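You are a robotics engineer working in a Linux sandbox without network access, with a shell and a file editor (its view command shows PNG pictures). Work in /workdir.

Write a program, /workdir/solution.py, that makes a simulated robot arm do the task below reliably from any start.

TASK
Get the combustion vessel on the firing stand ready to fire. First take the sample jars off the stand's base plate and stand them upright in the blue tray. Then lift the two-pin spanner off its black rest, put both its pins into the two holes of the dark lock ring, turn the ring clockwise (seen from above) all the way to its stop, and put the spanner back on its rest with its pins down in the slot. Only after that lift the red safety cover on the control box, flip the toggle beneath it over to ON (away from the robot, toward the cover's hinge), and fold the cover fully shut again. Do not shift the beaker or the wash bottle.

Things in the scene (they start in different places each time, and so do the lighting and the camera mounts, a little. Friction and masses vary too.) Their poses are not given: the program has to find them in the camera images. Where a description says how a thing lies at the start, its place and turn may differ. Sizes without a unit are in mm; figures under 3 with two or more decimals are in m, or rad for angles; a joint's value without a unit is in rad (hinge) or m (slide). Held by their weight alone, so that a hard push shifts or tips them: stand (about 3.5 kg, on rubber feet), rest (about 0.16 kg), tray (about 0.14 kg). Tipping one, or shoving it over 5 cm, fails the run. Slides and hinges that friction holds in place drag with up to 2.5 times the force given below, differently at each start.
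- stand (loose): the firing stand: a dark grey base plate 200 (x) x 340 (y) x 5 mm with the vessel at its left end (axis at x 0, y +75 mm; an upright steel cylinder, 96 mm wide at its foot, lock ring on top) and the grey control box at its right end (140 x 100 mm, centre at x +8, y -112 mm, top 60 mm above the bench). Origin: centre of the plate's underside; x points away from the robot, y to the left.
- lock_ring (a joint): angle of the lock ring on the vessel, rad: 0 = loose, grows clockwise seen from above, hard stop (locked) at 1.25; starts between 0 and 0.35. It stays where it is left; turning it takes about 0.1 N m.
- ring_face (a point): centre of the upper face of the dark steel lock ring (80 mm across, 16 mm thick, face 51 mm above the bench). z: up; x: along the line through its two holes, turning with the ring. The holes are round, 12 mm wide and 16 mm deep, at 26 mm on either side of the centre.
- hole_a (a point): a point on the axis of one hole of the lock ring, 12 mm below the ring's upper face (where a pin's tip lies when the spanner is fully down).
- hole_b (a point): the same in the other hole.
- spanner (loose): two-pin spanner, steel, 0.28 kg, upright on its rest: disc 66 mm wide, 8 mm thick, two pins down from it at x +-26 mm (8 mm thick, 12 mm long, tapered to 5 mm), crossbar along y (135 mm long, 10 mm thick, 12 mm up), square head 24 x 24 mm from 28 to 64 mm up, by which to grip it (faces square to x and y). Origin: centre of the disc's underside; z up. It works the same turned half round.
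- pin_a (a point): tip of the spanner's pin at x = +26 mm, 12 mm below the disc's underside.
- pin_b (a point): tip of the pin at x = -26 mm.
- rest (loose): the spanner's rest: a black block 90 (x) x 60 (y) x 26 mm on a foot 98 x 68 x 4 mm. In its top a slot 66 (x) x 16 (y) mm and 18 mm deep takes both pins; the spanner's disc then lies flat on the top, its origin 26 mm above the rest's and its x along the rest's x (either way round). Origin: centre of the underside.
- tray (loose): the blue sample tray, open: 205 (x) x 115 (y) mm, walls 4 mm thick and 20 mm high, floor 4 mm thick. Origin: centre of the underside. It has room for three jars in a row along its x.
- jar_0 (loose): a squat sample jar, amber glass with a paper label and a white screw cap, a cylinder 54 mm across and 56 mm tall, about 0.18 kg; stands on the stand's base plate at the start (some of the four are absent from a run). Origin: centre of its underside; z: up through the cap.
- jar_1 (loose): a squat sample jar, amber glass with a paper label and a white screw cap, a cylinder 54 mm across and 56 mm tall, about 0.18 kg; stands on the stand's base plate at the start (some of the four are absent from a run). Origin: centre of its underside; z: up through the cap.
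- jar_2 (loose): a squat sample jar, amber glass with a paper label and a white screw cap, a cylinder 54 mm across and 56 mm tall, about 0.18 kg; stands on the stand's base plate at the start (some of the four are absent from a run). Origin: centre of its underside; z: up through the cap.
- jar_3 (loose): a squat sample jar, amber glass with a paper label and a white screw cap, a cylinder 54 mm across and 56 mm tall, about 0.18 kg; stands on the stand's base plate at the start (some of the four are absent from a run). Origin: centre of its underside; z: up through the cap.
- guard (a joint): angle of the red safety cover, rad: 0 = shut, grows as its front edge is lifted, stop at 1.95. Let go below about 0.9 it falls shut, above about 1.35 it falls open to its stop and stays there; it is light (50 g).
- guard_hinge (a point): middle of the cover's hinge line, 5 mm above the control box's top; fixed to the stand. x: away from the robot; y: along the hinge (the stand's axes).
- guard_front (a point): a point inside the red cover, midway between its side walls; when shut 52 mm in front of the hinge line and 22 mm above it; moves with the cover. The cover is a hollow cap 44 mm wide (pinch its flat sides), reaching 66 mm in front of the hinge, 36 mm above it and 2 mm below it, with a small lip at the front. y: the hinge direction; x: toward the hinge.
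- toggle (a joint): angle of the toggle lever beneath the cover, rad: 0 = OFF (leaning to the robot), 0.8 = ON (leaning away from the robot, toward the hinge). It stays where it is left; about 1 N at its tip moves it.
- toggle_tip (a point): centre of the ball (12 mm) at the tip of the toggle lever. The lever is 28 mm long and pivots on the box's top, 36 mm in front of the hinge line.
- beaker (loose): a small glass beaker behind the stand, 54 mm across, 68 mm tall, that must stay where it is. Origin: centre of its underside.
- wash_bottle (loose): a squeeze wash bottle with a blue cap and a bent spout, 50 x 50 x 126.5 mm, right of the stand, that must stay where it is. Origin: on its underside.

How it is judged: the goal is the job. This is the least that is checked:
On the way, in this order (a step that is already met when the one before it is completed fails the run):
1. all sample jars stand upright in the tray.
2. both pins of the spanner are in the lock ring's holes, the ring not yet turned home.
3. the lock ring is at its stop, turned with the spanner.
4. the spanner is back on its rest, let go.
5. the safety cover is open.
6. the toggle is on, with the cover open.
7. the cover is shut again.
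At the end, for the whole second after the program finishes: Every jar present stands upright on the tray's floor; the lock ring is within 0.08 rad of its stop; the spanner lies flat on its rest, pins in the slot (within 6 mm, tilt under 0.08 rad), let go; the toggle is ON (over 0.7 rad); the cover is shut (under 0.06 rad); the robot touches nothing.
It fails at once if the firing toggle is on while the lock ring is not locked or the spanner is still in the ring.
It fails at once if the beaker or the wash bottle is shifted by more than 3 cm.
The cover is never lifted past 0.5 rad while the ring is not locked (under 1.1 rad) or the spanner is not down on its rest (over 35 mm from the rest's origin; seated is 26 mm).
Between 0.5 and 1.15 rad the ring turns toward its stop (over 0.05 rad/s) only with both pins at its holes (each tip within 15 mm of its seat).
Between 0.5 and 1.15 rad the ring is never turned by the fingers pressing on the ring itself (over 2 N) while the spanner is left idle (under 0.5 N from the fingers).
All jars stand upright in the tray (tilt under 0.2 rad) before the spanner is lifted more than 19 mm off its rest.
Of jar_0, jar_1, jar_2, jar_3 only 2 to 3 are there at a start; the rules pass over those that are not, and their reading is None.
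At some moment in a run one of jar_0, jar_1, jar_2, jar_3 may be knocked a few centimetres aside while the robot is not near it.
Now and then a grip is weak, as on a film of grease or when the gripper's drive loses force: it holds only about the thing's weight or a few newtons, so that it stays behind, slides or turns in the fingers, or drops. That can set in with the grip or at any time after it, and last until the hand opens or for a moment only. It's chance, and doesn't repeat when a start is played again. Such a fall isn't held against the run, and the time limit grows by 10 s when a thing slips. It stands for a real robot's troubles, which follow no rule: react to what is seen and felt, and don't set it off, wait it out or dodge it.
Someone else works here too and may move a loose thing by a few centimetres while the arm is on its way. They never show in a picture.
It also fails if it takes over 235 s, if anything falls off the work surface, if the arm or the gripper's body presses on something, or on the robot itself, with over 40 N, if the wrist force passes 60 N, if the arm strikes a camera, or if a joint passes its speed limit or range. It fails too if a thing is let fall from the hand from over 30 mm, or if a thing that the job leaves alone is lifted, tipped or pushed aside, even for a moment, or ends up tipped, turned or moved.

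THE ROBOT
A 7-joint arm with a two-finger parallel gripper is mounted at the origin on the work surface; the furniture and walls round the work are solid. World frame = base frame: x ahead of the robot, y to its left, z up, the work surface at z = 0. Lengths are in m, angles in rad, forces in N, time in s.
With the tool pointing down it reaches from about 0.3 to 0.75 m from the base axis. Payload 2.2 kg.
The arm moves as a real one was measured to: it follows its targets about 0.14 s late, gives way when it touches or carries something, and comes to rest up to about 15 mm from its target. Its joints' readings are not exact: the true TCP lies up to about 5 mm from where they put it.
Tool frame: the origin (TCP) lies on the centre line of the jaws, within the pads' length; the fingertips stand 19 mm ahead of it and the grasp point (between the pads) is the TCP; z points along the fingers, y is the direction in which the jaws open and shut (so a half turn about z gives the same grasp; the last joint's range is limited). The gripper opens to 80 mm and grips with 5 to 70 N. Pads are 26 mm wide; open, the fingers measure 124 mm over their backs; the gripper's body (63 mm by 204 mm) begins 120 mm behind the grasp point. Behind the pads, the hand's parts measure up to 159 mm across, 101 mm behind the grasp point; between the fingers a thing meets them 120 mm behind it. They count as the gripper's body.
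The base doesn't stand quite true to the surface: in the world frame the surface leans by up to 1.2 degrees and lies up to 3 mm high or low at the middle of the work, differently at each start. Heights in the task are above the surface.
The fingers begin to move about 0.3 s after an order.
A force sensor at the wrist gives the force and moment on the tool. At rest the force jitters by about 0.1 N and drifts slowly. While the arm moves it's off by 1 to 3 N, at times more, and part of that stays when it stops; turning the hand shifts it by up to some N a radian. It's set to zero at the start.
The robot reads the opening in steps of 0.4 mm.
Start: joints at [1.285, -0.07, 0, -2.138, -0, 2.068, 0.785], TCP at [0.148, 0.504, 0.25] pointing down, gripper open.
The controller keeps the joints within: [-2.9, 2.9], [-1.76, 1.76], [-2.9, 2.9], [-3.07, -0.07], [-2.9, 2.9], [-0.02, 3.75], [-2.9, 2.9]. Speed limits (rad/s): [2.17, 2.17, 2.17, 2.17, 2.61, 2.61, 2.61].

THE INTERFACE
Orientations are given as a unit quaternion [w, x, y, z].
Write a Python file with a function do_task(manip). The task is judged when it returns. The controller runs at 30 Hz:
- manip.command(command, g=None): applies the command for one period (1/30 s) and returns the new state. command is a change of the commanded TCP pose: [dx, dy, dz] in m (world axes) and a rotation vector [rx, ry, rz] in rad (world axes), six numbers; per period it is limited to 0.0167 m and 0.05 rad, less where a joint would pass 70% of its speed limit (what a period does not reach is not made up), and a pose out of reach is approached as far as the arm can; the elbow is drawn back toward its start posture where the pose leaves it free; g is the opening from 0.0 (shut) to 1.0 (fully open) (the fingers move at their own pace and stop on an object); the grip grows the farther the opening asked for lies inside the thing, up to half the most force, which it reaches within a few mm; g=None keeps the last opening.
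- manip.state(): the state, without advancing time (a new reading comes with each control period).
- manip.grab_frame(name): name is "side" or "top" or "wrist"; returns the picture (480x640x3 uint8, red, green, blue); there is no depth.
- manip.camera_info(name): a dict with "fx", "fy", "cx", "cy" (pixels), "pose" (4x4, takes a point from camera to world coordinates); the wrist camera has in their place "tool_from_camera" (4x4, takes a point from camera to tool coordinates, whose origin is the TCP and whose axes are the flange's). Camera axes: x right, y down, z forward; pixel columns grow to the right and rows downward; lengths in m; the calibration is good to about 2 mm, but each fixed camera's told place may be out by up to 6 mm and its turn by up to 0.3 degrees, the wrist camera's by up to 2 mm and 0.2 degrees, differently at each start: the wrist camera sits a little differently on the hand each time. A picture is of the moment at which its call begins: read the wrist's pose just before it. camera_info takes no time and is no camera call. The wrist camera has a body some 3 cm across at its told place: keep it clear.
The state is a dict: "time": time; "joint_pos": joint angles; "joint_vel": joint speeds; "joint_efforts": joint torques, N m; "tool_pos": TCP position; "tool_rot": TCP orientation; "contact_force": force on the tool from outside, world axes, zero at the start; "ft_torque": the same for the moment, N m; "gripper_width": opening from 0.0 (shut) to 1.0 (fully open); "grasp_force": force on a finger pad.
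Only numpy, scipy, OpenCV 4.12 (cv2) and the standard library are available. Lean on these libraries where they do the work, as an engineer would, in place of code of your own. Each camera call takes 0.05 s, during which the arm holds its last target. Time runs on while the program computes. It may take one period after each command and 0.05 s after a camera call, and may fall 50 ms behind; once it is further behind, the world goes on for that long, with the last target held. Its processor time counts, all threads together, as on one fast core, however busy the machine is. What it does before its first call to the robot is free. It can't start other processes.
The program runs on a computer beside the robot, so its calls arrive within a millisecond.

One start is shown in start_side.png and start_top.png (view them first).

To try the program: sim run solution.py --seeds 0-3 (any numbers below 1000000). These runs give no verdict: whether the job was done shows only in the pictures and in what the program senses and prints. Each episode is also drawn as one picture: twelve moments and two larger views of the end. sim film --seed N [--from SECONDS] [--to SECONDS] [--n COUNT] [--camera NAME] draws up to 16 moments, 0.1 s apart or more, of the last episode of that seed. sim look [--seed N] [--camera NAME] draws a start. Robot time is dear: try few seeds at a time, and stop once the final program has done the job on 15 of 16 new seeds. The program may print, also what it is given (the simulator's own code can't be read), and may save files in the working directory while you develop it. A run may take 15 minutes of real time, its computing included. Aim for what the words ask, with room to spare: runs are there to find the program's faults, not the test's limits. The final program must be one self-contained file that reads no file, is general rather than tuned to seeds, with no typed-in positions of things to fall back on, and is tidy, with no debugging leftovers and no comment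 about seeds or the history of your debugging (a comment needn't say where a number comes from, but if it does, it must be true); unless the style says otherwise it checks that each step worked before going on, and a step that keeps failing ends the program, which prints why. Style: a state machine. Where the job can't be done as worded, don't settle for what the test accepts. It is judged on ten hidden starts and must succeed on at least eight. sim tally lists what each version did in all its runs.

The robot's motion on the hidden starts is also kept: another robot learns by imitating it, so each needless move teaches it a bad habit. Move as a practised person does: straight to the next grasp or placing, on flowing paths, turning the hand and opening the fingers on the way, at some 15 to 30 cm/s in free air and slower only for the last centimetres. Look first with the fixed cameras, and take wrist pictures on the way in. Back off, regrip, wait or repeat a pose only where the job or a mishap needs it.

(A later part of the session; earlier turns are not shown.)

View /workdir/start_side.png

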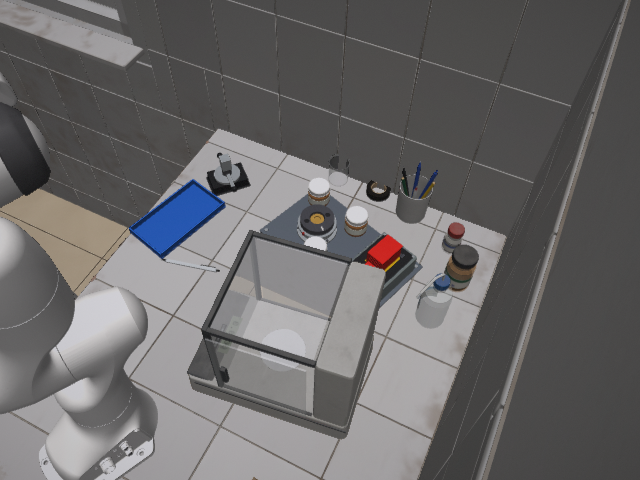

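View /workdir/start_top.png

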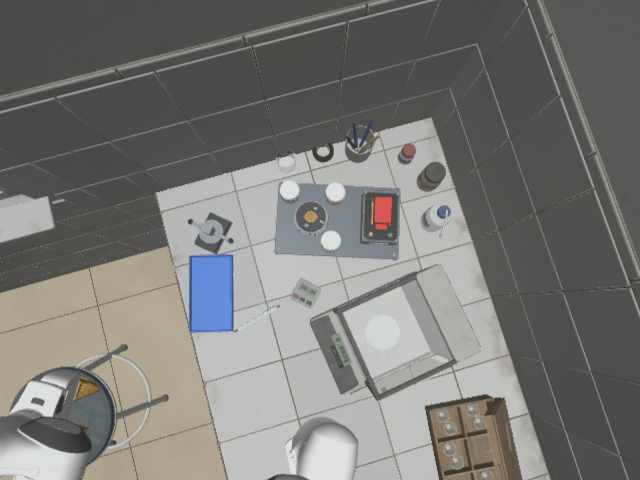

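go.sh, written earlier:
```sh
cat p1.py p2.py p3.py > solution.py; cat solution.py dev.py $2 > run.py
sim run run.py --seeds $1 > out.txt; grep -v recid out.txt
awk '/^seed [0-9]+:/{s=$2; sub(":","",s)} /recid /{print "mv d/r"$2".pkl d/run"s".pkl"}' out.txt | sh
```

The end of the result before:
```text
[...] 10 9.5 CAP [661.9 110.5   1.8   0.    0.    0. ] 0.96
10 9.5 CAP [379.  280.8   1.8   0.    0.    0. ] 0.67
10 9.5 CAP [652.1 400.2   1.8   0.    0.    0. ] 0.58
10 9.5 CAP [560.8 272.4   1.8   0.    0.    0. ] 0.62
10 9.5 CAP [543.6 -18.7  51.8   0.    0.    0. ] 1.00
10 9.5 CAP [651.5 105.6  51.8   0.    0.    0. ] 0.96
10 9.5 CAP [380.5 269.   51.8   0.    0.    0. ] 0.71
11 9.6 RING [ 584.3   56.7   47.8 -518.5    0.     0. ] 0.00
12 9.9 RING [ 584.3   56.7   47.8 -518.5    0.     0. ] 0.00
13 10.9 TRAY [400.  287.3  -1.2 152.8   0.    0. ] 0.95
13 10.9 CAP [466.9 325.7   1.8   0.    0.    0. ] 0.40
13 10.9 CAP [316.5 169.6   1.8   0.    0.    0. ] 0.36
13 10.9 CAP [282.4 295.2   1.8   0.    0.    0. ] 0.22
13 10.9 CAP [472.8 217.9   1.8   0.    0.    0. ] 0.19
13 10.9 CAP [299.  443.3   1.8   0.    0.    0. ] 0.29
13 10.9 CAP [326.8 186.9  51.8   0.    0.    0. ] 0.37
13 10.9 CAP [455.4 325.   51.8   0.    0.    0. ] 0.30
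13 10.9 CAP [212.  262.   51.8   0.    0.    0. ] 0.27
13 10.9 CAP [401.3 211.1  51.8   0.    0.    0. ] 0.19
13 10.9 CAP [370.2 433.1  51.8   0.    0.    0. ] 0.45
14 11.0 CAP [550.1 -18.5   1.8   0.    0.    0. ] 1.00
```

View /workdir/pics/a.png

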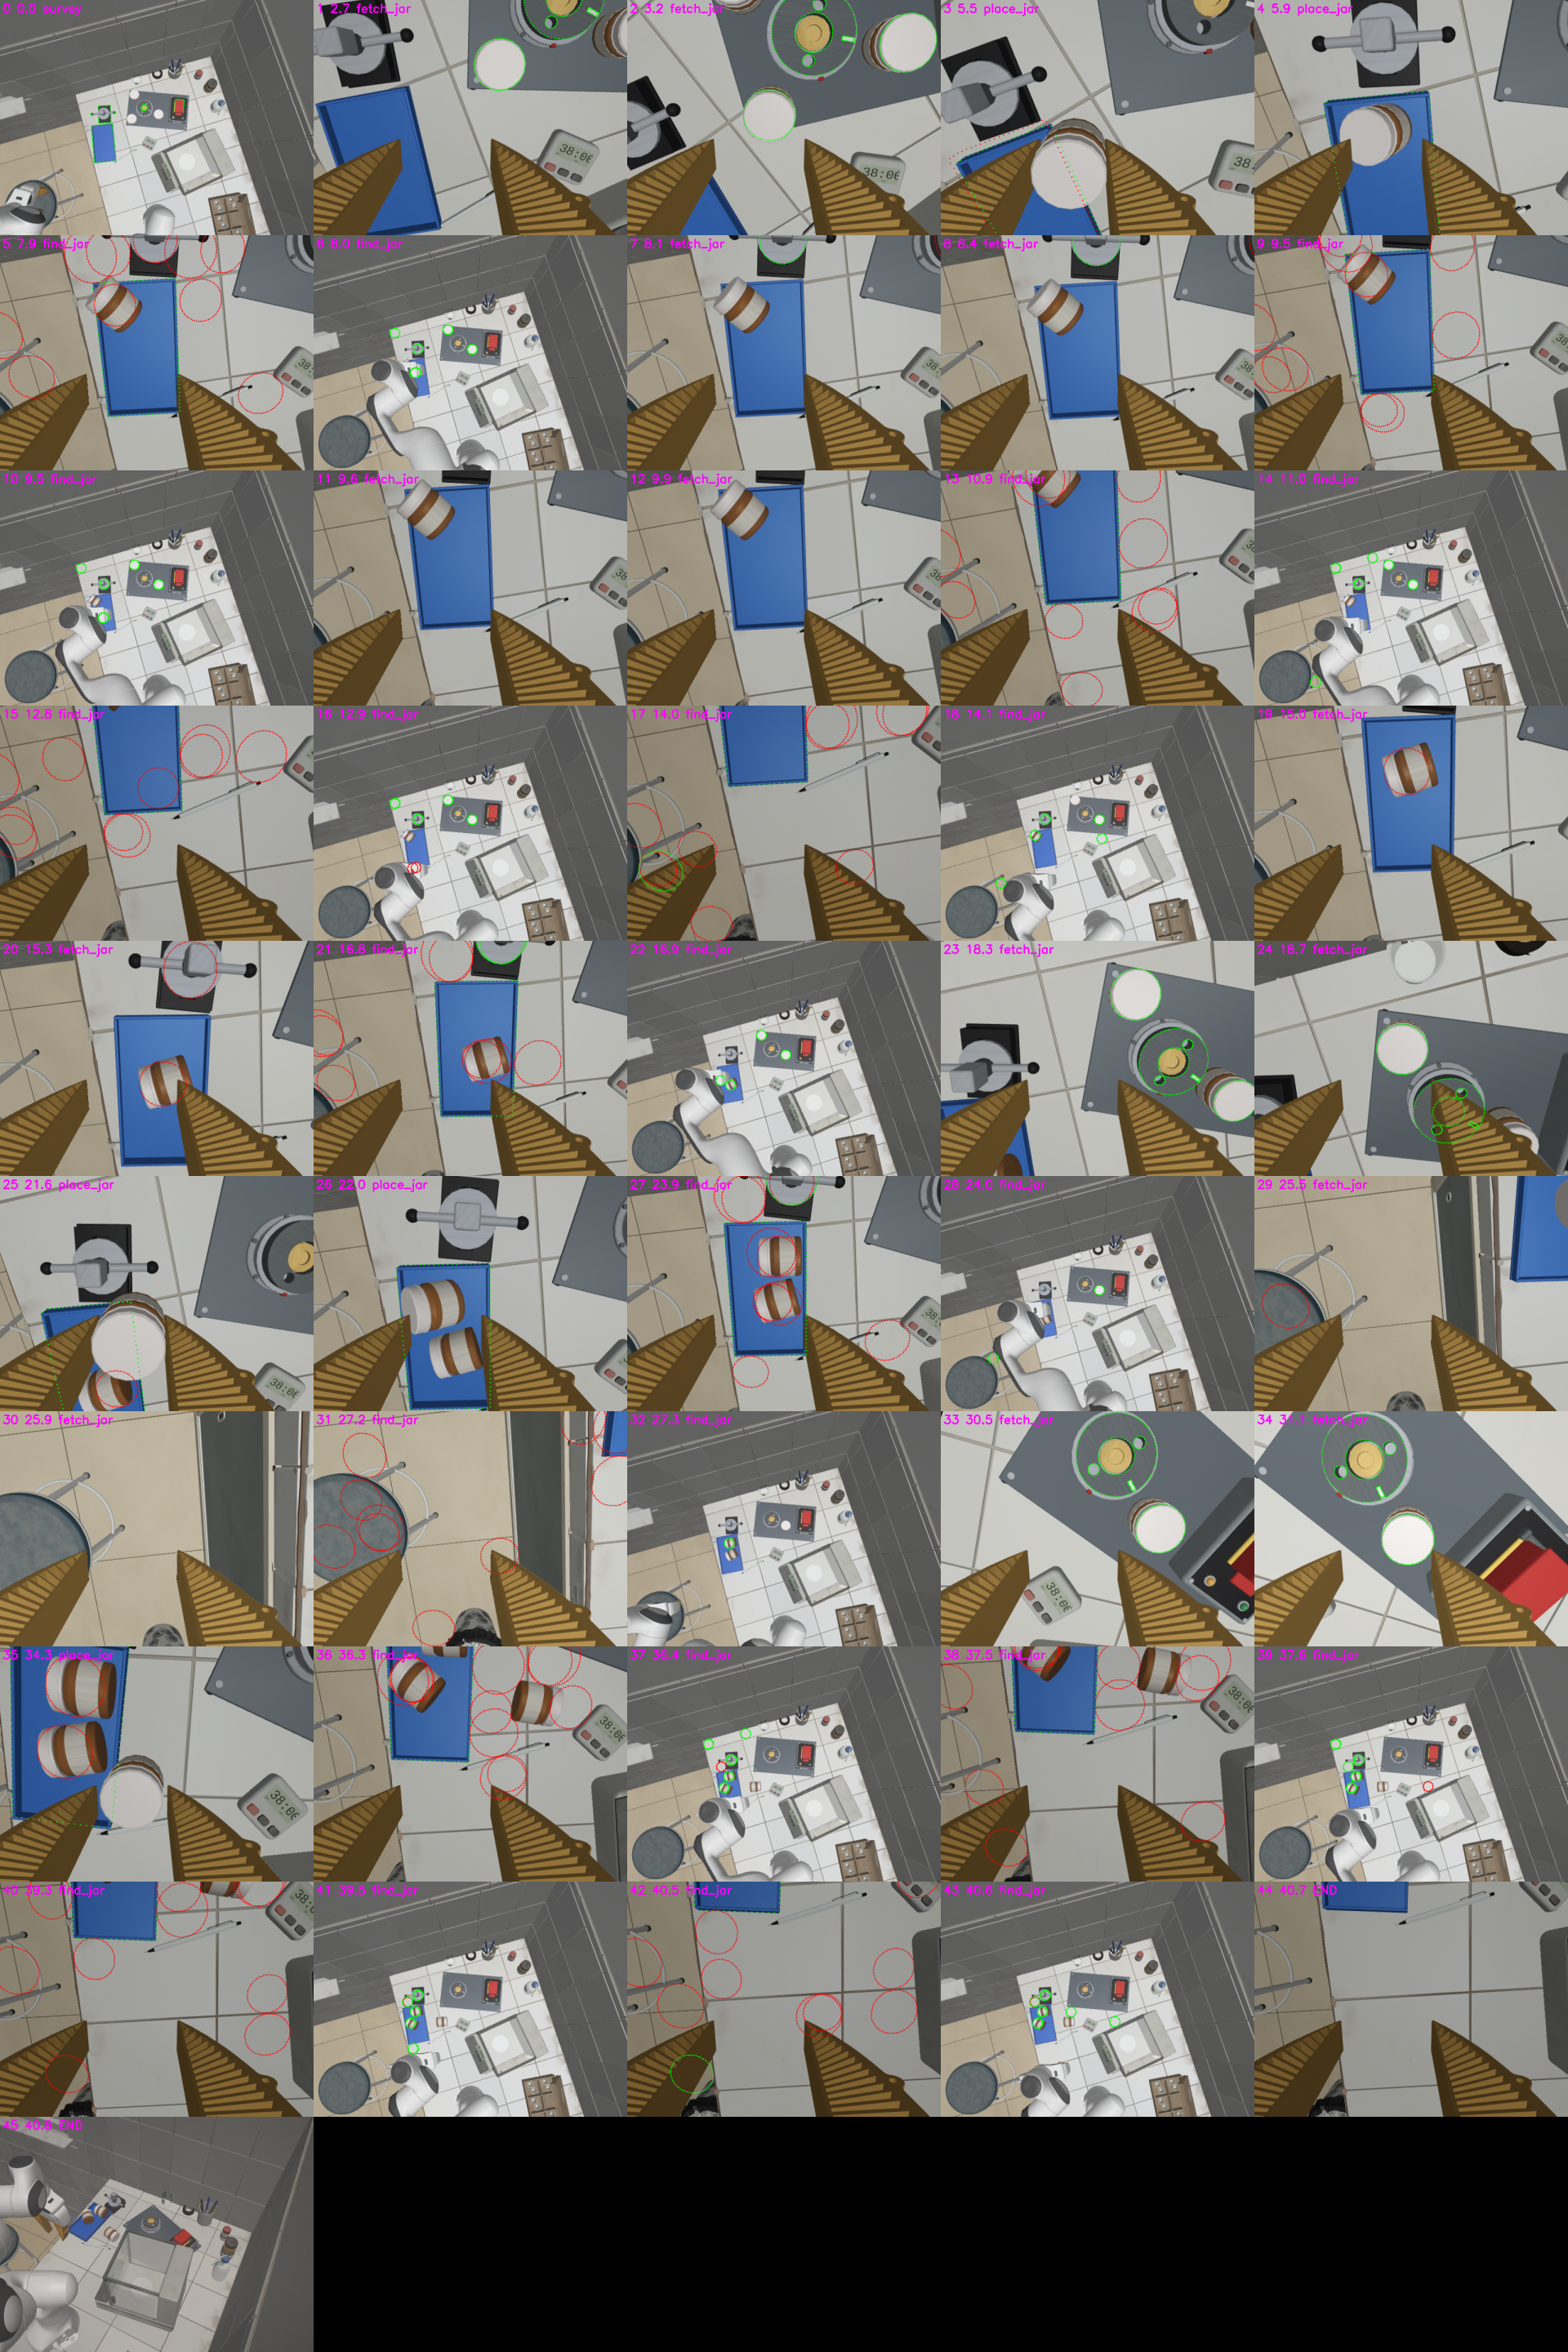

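```bash
cd /workdir && wc -l p*.py && cat p1.py p2.py
```

```bash
cd /workdir && cat p3.py
```

```bash
cd /workdir && cat p4.py
```

```bash
cd /workdir && cat go.sh dev.py an.py summ.py hook.py hj.py hs.py ed.py; sim tally
```

```text
  356 p1.py
  162 p2.py
  242 p3.py
  517 p4.py
    8 probe.py
   29 probe2.py
 1314 total
"""Get the combustion vessel on the firing stand ready to fire.

The top camera gives a first rough layout. Each thing is then measured again with the wrist
camera on the way to it, by fitting its known outline to the picture. The job itself is a
state machine (class Job): every state checks its result and names the state to run next.

A pose is the vector (x, y, z, yaw, pitch, roll) in m and rad. For the hand, zero angles mean
fingers pointing down, jaws along y and the wrist camera on the +x side.
"""
from collections import Counter, deque, namedtuple
from itertools import combinations

import cv2
import numpy as np
from scipy.optimize import least_squares, linear_sum_assignment
from scipy.spatial.transform import Rotation

cv2.setNumThreads(1)

X, Y, Z, YAW, PITCH, ROLL = range(6)
LEVEL_AXES = [X, Y, YAW, PITCH, ROLL]
FLIP = np.diag([1.0, -1.0, -1.0, 1.0])  # tool frame (z down) <-> hand frame (z up)

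# Sizes of the things.
PLATE_HALF, PLATE_TOP = np.array([0.100, 0.170]), 0.005
VESSEL_ON_STAND, VESSEL_RADIUS, RING_TOP = np.array([0.0, 0.075]), 0.048, 0.051
BOX_ON_STAND, BOX_HALF, BOX_TOP = np.array([0.008, -0.112]), np.array([0.070, 0.050]), 0.060
HINGE_ON_STAND, HINGE_TOP = np.array([0.052, -0.112]), 0.065
RING_TRAVEL = 1.25
JAR_RADIUS, JAR_HEIGHT = 0.027, 0.056
TRAY_HALF, TRAY_WALL, TRAY_TOP = np.array([0.1025, 0.0575]), 0.004, 0.020
REST_TOP, SPANNER_HEIGHT, PIN_LENGTH, HEAD_WIDTH = 0.026, 0.064, 0.012, 0.024
COVER_WIDTH, COVER_STOP = 0.044, 1.95
TOGGLE_PIVOT, TOGGLE_LENGTH, TOGGLE_BALL, TOGGLE_TRAVEL = (-0.036, 0.0, -0.005), 0.028, 0.012, 0.8
MAX_OPENING, TIP_AHEAD, PAD_HALF = 0.080, 0.019, 0.013


# ---------------------------------------------------------------- geometry

def pose(x=0.0, y=0.0, z=0.0, yaw=0.0, pitch=0.0, roll=0.0):
    return np.array([x, y, z, yaw, pitch, roll], float)


def matrix(p):
    m = np.eye(4)
    m[:3, :3] = Rotation.from_euler("ZYX", p[3:]).as_matrix()
    m[:3, 3] = p[:3]
    return m


def unpack(m):
    return np.r_[m[:3, 3], Rotation.from_matrix(m[:3, :3]).as_euler("ZYX")]


def compose(a, b):
    return unpack(matrix(a) @ matrix(b))


def inverse(p):
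    return unpack(np.linalg.inv(matrix(p)))


def transform(m, points):
    return points @ m[:3, :3].T + m[:3, 3]


def turned(xy, angle):
    c, s = np.cos(angle), np.sin(angle)
    return xy @ np.array([[c, s], [-s, c]])


def wrap(angle, period=2 * np.pi):
    return (angle + period / 2) % period - period / 2


def apart(a, b):
    """Horizontal distance between two poses or points."""
    return float(np.hypot(a[X] - b[X], a[Y] - b[Y]))


def box(xs, ys, zs):
    return np.array([(x, y, z) for x in xs for y in ys for z in zs], float)


def disc(radius, x=0.0, y=0.0, z=0.0):
    a = np.linspace(0, 2 * np.pi, 48, endpoint=False)
    return np.c_[x + radius * np.cos(a), y + radius * np.sin(a), np.full_like(a, z)]


def ball(radius, x=0.0, y=0.0, z=0.0):
    slices = np.linspace(-1.4, 1.4, 11)
    return np.vstack([disc(radius * np.cos(a), x, y, z + radius * np.sin(a)) for a in slices])


def both(value):
    return -value, value


# ---------------------------------------------------------------- vision

def whiteness(rgb):
    return np.minimum(np.minimum(rgb[..., 0], rgb[..., 1]), rgb[..., 2])


def darkness(rgb):
    return -np.minimum(np.maximum(np.maximum(rgb[..., 0], rgb[..., 1]), rgb[..., 2]), 110)


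def blueness(rgb):
    return 200 * np.clip((rgb[..., 2] - rgb[..., 0]) / (rgb[..., 2] + 15), 0.2, 0.55)


def redness(rgb):
    return 200 * np.clip((rgb[..., 0] - rgb[..., 1]) / (rgb[..., 0] + 15), 0.25, 0.55)


def yellowness(rgb):
    return np.clip(np.minimum(rgb[..., 0], rgb[..., 1]) - rgb[..., 2], 0, 60)


def likeness(colour):
    return lambda rgb: -2 * np.minimum(np.abs(rgb - colour).mean(axis=-1), 30)


# A model is what the camera sees of a thing: convex solids less convex cutouts (as vertices),
# inside whose outline the tone, a function of colour, is higher than outside. Where one of the
# screens is in the way, the outline is not used.
Model = namedtuple("Model", "tone solids cutouts screens", defaults=((), ()))
Match = namedtuple("Match", "pose score")

KNOB_Z = 0.012
KNOBS = [ball(0.007, y=y, z=KNOB_Z) for y in both(0.061)]
CROSSBAR = box(both(0.005), both(0.057), (0.008, 0.016))
SPANNER_HEAD = box(both(0.012), both(0.012), (0.008, SPANNER_HEIGHT))
SPANNER_STEEL = [np.vstack([disc(0.033), disc(0.033, z=0.008)]), CROSSBAR, SPANNER_HEAD]
REST_BODY = np.vstack([box(both(0.049), both(0.034), (0, 0.004)),
                       box(both(0.045), both(0.030), (REST_TOP,))])
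JAR_BODY = np.vstack([disc(JAR_RADIUS), disc(JAR_RADIUS, z=JAR_HEIGHT)])

CAP = Model(whiteness, [disc(0.026, z=JAR_HEIGHT)])
TRAY = Model(blueness, [box(both(TRAY_HALF[X]), both(TRAY_HALF[Y]), (0, TRAY_TOP))])
REST = Model(darkness, [REST_BODY])
SPANNER = Model(darkness, KNOBS, screens=[CROSSBAR, SPANNER_HEAD])
LOADED_REST = Model(darkness, [REST_BODY] + [knob + (0, 0, REST_TOP) for knob in KNOBS],
                    screens=[part + (0, 0, REST_TOP) for part in SPANNER_STEEL])
HEAD_EDGE = Model(whiteness, [box(both(0.0115), both(0.012), (SPANNER_HEIGHT - KNOB_Z,))],
                  screens=[box((-0.016, 0.008), both(0.016), (SPANNER_HEIGHT - KNOB_Z,))])
BRASS_BOSS = Model(yellowness, [disc(0.016, z=-0.003)])
RING = Model(None, [disc(0.040)], [disc(0.018), disc(0.006, x=0.026), disc(0.006, x=-0.026),
                                  box(both(0.002), (-0.0385, -0.0275), (0,))])
COVER = Model(redness, [box((-0.066, -0.0005), both(0.0218), (-0.002, 0.036))],
              screens=[box((-0.082, -0.064), both(0.017), (-0.002, 0.004))])
TOGGLE = Model(whiteness, [ball(TOGGLE_BALL / 2, z=TOGGLE_LENGTH)])


class View:
    """One picture, with the camera's pose and a mask of the pixels that are hidden."""

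    def __init__(self, image, info, camera, hand=None):
        self.image = image
        self.soft = cv2.GaussianBlur(image, (0, 0), 0.7 if "pose" in info else 1.5)
        self.hidden = np.zeros(image.shape[:2], np.uint8)
        lens = np.array([[info["fx"], 0, info["cx"]], [0, info["fy"], info["cy"]], [0, 0, 1]])
        self.projection = lens @ np.linalg.inv(camera)[:3]
        self.aim_point = camera[:2, 3] - camera[:2, 2] * camera[2, 3] / camera[2, 2]
        self.hand = hand

    def project(self, points, at):
        p = transform(self.projection @ matrix(at), points)
        return p[:, :2] / np.maximum(p[:, 2:], 0.01)

    def share_in_sight(self, model, at):
        points, _ = self.outline(model, at)
        return self.sample(self.project(points, at)[None])[1].mean() if len(points) else 0.0

    def hide(self, solids, at, margin=4):
        for solid in solids:
            hull = cv2.convexHull(np.int32(self.project(solid, at)))
            cv2.fillConvexPoly(self.hidden, hull, 1)
            cv2.polylines(self.hidden, [hull], True, 1, 2 * margin)

    def plan_to_image(self, corner, z, step):
        """Homography from a grid on a level plane (columns along x, rows along y)."""
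        return self.projection @ np.array([[step, 0, corner[X]], [0, step, corner[Y]],
                                           [0, 0, z], [0, 0, 1]])

    def plan(self, corner, z, step, cells):
        """The picture as seen from straight above, and which of its cells are in sight."""
        h = self.plan_to_image(corner, z, step)
        flags = cv2.INTER_LINEAR | cv2.WARP_INVERSE_MAP
        rgb = cv2.warpPerspective(self.soft, h, (cells, cells), flags=flags)
        seen = cv2.warpPerspective(1 - self.hidden, h, (cells, cells), flags=flags)
        return np.float32(rgb), np.float32(cv2.erode(seen, None))

    def sample(self, pixels):
        """Colours at an array of pixel positions, and whether each is in sight."""
        grid = np.float32(pixels)
        rgb = cv2.remap(self.image, grid, None, cv2.INTER_LINEAR)
        hidden = cv2.remap(self.hidden, grid, None, cv2.INTER_NEAREST, borderValue=1)
        return np.float32(rgb), hidden == 0

    def search(self, model, guess, reach, turns=(0.0,), step=0.002, count=1):
        """Best matches of the model's edge directions within reach of a guess, best first."""
        top = transform(matrix(guess), np.vstack(model.solids))
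        half = int(np.hypot(*(top[:, :2] - guess[:2]).T).max() / step) + 6
        span = int(reach / step)
        z = top[:, Z].max()
        rgb, seen = self.plan(guess[:2] - (half + span) * step, z, step, 2 * (half + span) + 1)
        field = slopes(model.tone(rgb))
        field *= (seen / np.hypot(np.hypot(field[..., 0], field[..., 1]), 3.0))[..., None]
        to_plan = np.linalg.inv(self.plan_to_image(guess[:2] - half * step, z, step))
        scores = []
        for turn in turns:
            shape = np.zeros((2 * half + 1,) * 2, np.uint8)
            for parts, fill in ((model.solids, 255), (model.cutouts, 0), (model.screens, 0)):
                for part in parts:
                    hull = cv2.convexHull(np.float32(self.project(part, guess + pose(yaw=turn))))
                    corners = np.int32(16 * cv2.perspectiveTransform(hull, to_plan))
                    cv2.fillConvexPoly(shape, corners, fill, cv2.LINE_8, 4)
            kernel = slopes(np.float32(shape))
            weight = np.hypot(kernel[..., 0], kernel[..., 1])
            in_sight = weight.sum()
            if not seen.all():
                in_sight = np.maximum(cv2.matchTemplate(seen, weight, cv2.TM_CCORR), 0.6 * in_sight)
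            scores.append(cv2.matchTemplate(field, kernel, cv2.TM_CCORR) / in_sight)
        scores = np.array(scores)
        best, matches = scores.max(axis=0), []
        for _ in range(count):
            _, score, _, (col, row) = cv2.minMaxLoc(best)
            shift = pose((col - span) * step, (row - span) * step, 0, turns[scores[:, row, col].argmax()])
            matches.append(Match(guess + shift, score))
            cv2.circle(best, (col, row), int(0.045 / step), -1.0, -1)
        return matches

    def outline(self, model, at):
        """Points along the model's outline (model frame) and their normals in the picture."""
        points, normals = [], []
        for parts, sign in ((model.solids, 1), (model.cutouts, -1)):
            for part in parts:
                pixels = self.project(part, at)
                order = cv2.convexHull(np.float32(pixels), returnPoints=False)[:, 0]
                order = np.r_[order, order[0]]
                sides = np.diff(pixels[order], axis=0)
                lengths = np.hypot(*sides.T) + 1e-9
                ends = np.r_[0, lengths.cumsum()]
                n = int(np.clip(ends[-1] / 4, 24, 100))
                along = (np.arange(n) + 0.5) * ends[-1] / n
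                i = np.searchsorted(ends, along) - 1
                share = ((along - ends[i]) / lengths[i])[:, None]
                points.append(part[order[i]] * (1 - share) + part[order[i + 1]] * share)
                normals.append(sign * np.c_[sides[i, 1], -sides[i, 0]] / lengths[i, None])
        points, normals = np.vstack(points), np.vstack(normals)
        for screen in model.screens:
            hull = cv2.convexHull(np.float32(self.project(screen, at)))
            clear = [cv2.pointPolygonTest(hull, p, True) < -2 for p in self.project(points, at).tolist()]
            points, normals = points[clear], normals[clear]
        return points, normals

    def edges(self, model, at, reach):
        """Outline points, their normals, whether in sight, and the offset (px) to a clear edge."""
        points, normals = self.outline(model, at)
        if not len(points):
            return points, normals, np.zeros(0, bool), np.zeros(0)
        offsets = np.arange(-reach - 1, reach + 1.1, 0.5)
        lines = self.project(points, at)[:, None] + offsets[:, None] * normals[:, None]
        rgb, seen = self.sample(lines)
        tone = model.tone(rgb)
        fall, offsets = tone[:, :-3] - tone[:, 3:], offsets[:-3] + 0.75
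        middle = fall[:, 1:-1]
        peaks = (middle >= fall[:, :-2]) & (middle > fall[:, 2:]) & (middle > 6)
        merit = peaks * np.minimum(middle, 40) * np.exp(-(offsets[1:-1] / reach) ** 2)
        rows, i = np.arange(len(points)), merit.argmax(axis=1)
        a, b, c = (fall[rows, i + k] for k in range(3))
        found = offsets[i + 1] + 0.25 * (a - c) / np.minimum(a - 2 * b + c, -1e-3)
        found[merit.max(axis=1) <= 0] = np.nan
        return points, normals, seen.all(axis=1), found

    def refine(self, model, start, freedom, reaches=(8, 4, 2.5)):
        """Fit the outline to the picture's edges.

        freedom is the expected error of each element of the start pose (0: fixed). The score is
        the share of the outline in sight that lies on an edge, marked down if little is in sight.
        """
        free = np.flatnonzero(freedom)
        basis = np.diag(freedom)[free]
        change = np.zeros(len(free))
        for reach in reaches:
            at = start + change @ basis
            points, normals, seen, found = self.edges(model, at, reach)
            good = seen & np.isfinite(found)
            if good.sum() < 8:
                return Match(start, 0.0)
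            points, normals = points[good], normals[good]
            moved = [self.project(points, at + 0.01 * b) for b in basis]
            rates = 100 * ((moved - self.project(points, at)) * normals).sum(axis=2).T
            system = np.vstack([rates, np.eye(len(free))])
            wanted = np.r_[found[good] + rates @ change, np.zeros(len(free))]
            fit = least_squares(lambda c: system @ c - wanted, change, lambda c: system.copy(),
                                loss="soft_l1", f_scale=reach / 8, max_nfev=8)
            change = fit.x
        on_edge = np.abs(fit.fun[:len(points)]) < 1.6
        return Match(start + change @ basis, on_edge.sum() / max(seen.sum(), 0.3 * len(seen)))


def slopes(tone):
    return np.dstack([cv2.Sobel(tone, cv2.CV_32F, 1, 0, scale=0.125),
                      cv2.Sobel(tone, cv2.CV_32F, 0, 1, scale=0.125)])


def finger_solids(opening):
    """The fingers in the hand frame."""
    inner = opening / 2
    return [np.vstack([box(both(0.014), (side * inner, side * (inner + 0.003)), (-TIP_AHEAD,)),
                       box(both(0.016), (side * inner, side * (inner + 0.062)), (0.100,))])
            for side in both(1)]


def hand_pose(state):
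    m = np.eye(4)
    m[:3, :3] = Rotation.from_quat(state["tool_rot"], scalar_first=True).as_matrix()
    m[:3, 3] = state["tool_pos"]
    return unpack(m @ FLIP)


def wrist_view(image, info, state):
    hand = hand_pose(state)
    view = View(image, info, matrix(hand) @ FLIP @ info["tool_from_camera"], hand)
    view.hide(finger_solids(state["gripper_width"] * MAX_OPENING), hand)
    return view


def ring_model(view, at):
    """The ring's model, toned by the colour that its face has in this picture."""
    rgb, seen = view.sample(view.project(np.vstack([disc(0.024), disc(0.034)]), at)[None])
    colour = np.median(rgb[seen], axis=0) if seen.any() else np.zeros(3, np.float32)
    return RING._replace(tone=likeness(colour))


def furniture_distances(view, centre, known):
    """Map of the distance to the walls and tall apparatus, which are large and dark from above."""
    step, cells = 0.004, 281
    corner = centre[:2] - step * (cells // 2)
    rgb, seen = view.plan(corner, 0.0, step, cells)
    value = rgb.max(axis=2)
    dark = (value < 0.6 * np.percentile(value[seen > 0], 85)) & (seen > 0)
    grid = corner + step * np.dstack(np.meshgrid(np.arange(cells), np.arange(cells)))
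    for thing in known:
        dark &= thing.gap(grid) > 0.02
    dark = np.uint8(dark)
    solid = cv2.morphologyEx(dark, cv2.MORPH_OPEN, np.ones((19, 19)))
    frames = dark & (1 - cv2.dilate(solid, np.ones((7, 7))))
    for contour in cv2.findContours(frames, cv2.RETR_EXTERNAL, cv2.CHAIN_APPROX_SIMPLE)[0]:
        if min(cv2.minAreaRect(contour)[1]) * step > 0.12:
            cv2.fillConvexPoly(solid, cv2.convexHull(contour), 1)
    outside, inside = (cv2.distanceTransform(m, cv2.DIST_L2, 5) for m in (1 - solid, solid))
    return corner, step, step * (outside - inside)


class Obstacle(namedtuple("Obstacle", "at half radius top")):
    """An upright rounded box; top is its height above the origin of its pose."""

    def gap(self, xy):
        local = np.abs(turned(xy - self.at[:2], -self.at[YAW]))
        return np.linalg.norm(np.maximum(local - self.half, 0), axis=-1) - self.radius


# ---------------------------------------------------------------- motion

PERIOD = 1 / 30
ARM_LAG = 0.16
CRUISE = 0.28     # peak speed in free air, m/s
TURN_RATE = 1.25  # peak turning speed of the hand, rad/s
GAIN_P, GAIN_I, GAIN_D, SMALL_ERROR = np.repeat(  # for translation, for rotation
    [(1.1, 0.6), (5.0, 3.0), (0.06, 0.0), (0.001, 0.003)], 3, axis=1)
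Stroke = namedtuple("Stroke", "start duration path")


def ease(u):
    u = min(max(u, 0.0), 1.0)
    return u * u * (3 - 2 * u) * 0.5 + u ** 3 * (10 - 15 * u + 6 * u * u) * 0.5


def stroke_time(change, speed=CRUISE):
    distance = np.linalg.norm(change[:3])
    return max(1.7 * distance / speed, 1.7 * np.linalg.norm(change[3:]) / TURN_RATE,
               0.3 + 1.8 * np.sqrt(distance))


def twist(wanted, actual):
    """Translation and rotation vector (world axes) that take one pose matrix to another."""
    turn = Rotation.from_matrix(wanted[:3, :3] @ actual[:3, :3].T).as_rotvec()
    return np.r_[wanted[:3, 3] - actual[:3, 3], turn]


def displaced(m, by):
    moved = np.eye(4)
    moved[:3, :3] = Rotation.from_rotvec(by[3:]).as_matrix() @ m[:3, :3]
    moved[:3, 3] = m[:3, 3] + by[:3]
    return moved


class Arm:
    """Moves the hand along a sum of overlapping smooth strokes.

    Joint friction leaves the arm some mm off its target, so a trim is learnt from the tracking
    error. The trim is frozen while the hand is held by something (compliant).
    """

    def __init__(self, manip):
        self.manip = manip
        self.state = manip.state()
        self.hand = hand_pose(self.state)
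        self.origin = self.hand.copy()
        self.reference = self.hand.copy()
        self.commanded = matrix(self.hand)
        self.strokes = []
        self.clock = 0.0
        self.trail = deque([(self.time, *self.hand)], maxlen=15)
        self.wrenches = deque([np.zeros(6)], maxlen=8)
        self.trim = np.zeros(6)
        self.error = np.zeros(6)
        self.compliant = False
        self.opening = MAX_OPENING
        self.watch = None

    @property
    def time(self):
        return self.state["time"]

    @property
    def width(self):
        return self.state["gripper_width"] * MAX_OPENING

    @property
    def goal(self):
        return self.origin + sum(s.path(1.0) for s in self.strokes)

    @property
    def time_left(self):
        return max((s.start + s.duration - self.clock for s in self.strokes), default=0.0)

    def wrench(self, periods=2):
        """Mean force and moment on the tool over the last periods."""
        return np.mean(list(self.wrenches)[-periods:], axis=0)

    def follow(self, path, duration, delay=0.0):
        """Add a stroke along path(0..1), taken relative to the path's start."""
        first = path(0.0)
        self.strokes.append(Stroke(self.clock + delay, duration, lambda u: path(u) - first))

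    def move(self, target, axes=range(6), speed=CRUISE, at_least=0.0, delay=0.0):
        """Add a straight stroke that brings the given axes of the goal to the target."""
        change, axes = np.zeros(6), list(axes)
        change[axes] = (target - self.goal)[axes]
        self.follow(lambda u: u * change, max(stroke_time(change, speed), at_least), delay)

    def move_z(self, z, **timing):
        self.move(pose(z=z), [Z], **timing)

    def halt(self, axes=range(6)):
        """Drop all strokes and hold the given axes where the hand is now."""
        axes = list(axes)
        self.strokes = []
        self.origin = self.reference.copy()
        self.origin[axes] = self.hand[axes]
        self.reference = self.origin.copy()
        self.error = np.zeros(6)
        self.trail = deque([(self.time, *self.origin)], maxlen=15)

    def feedback(self):
        """PID correction to the command; it integrates only on the axes that are nearly at rest."""
        trail = np.array(self.trail)
        due = matrix(np.array([np.interp(self.time - ARM_LAG, trail[:, 0], c) for c in trail.T[1:]]))
        error, before = twist(due, matrix(self.hand)), self.error
        self.error = error
        if not self.compliant:
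            calm = 1 / (1 + (twist(matrix(self.reference), due) / (7 * SMALL_ERROR)) ** 2)
            rate = GAIN_I * (error + 1.6 * np.clip(error, -SMALL_ERROR, SMALL_ERROR))
            self.trim = np.clip(self.trim + PERIOD * calm * rate, -20 * SMALL_ERROR, 20 * SMALL_ERROR)
        return self.trim + GAIN_P * error + GAIN_D * (error - before) / PERIOD

    def tick(self):
        now = self.manip.state()["time"]
        self.clock += PERIOD + min(now - self.time, 0.6 * PERIOD)
        for s in [s for s in self.strokes if self.clock >= s.start + s.duration]:
            self.origin = self.origin + s.path(1.0)
            self.strokes.remove(s)
        self.reference = self.origin + sum(s.path(ease((self.clock - s.start) / s.duration))
                                           for s in self.strokes)
        step = twist(displaced(matrix(self.reference), self.feedback()), self.commanded)
        step[:3] /= max(1.0, np.linalg.norm(step[:3]) / 0.015)
        step[3:] /= max(1.0, np.linalg.norm(step[3:]) / 0.048)
        self.commanded = displaced(self.commanded, step)
        self.state = self.manip.command(step, self.opening / MAX_OPENING)
        hand = hand_pose(self.state)
        hand[YAW] = self.hand[YAW] + wrap(hand[YAW] - self.hand[YAW])
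        self.hand = hand
        self.trail.append((self.time, *self.reference))
        self.wrenches.append(np.r_[self.state["contact_force"], self.state["ft_torque"]])
        if self.watch:
            self.watch()

    def run(self, until=None, grace=0.0):
        """Run until the condition holds (True), or until grace s after the last stroke (False)."""
        end = self.clock + self.time_left + grace
        while not (until and until()):
            if self.clock >= end:
                return False
            self.tick()
        return True

    def wrist_view(self):
        state = self.manip.state()
        return wrist_view(self.manip.grab_frame("wrist"), self.manip.camera_info("wrist"), state)

    def top_view(self):
        info = self.manip.camera_info("top")
        return View(self.manip.grab_frame("top"), info, info["pose"])
```

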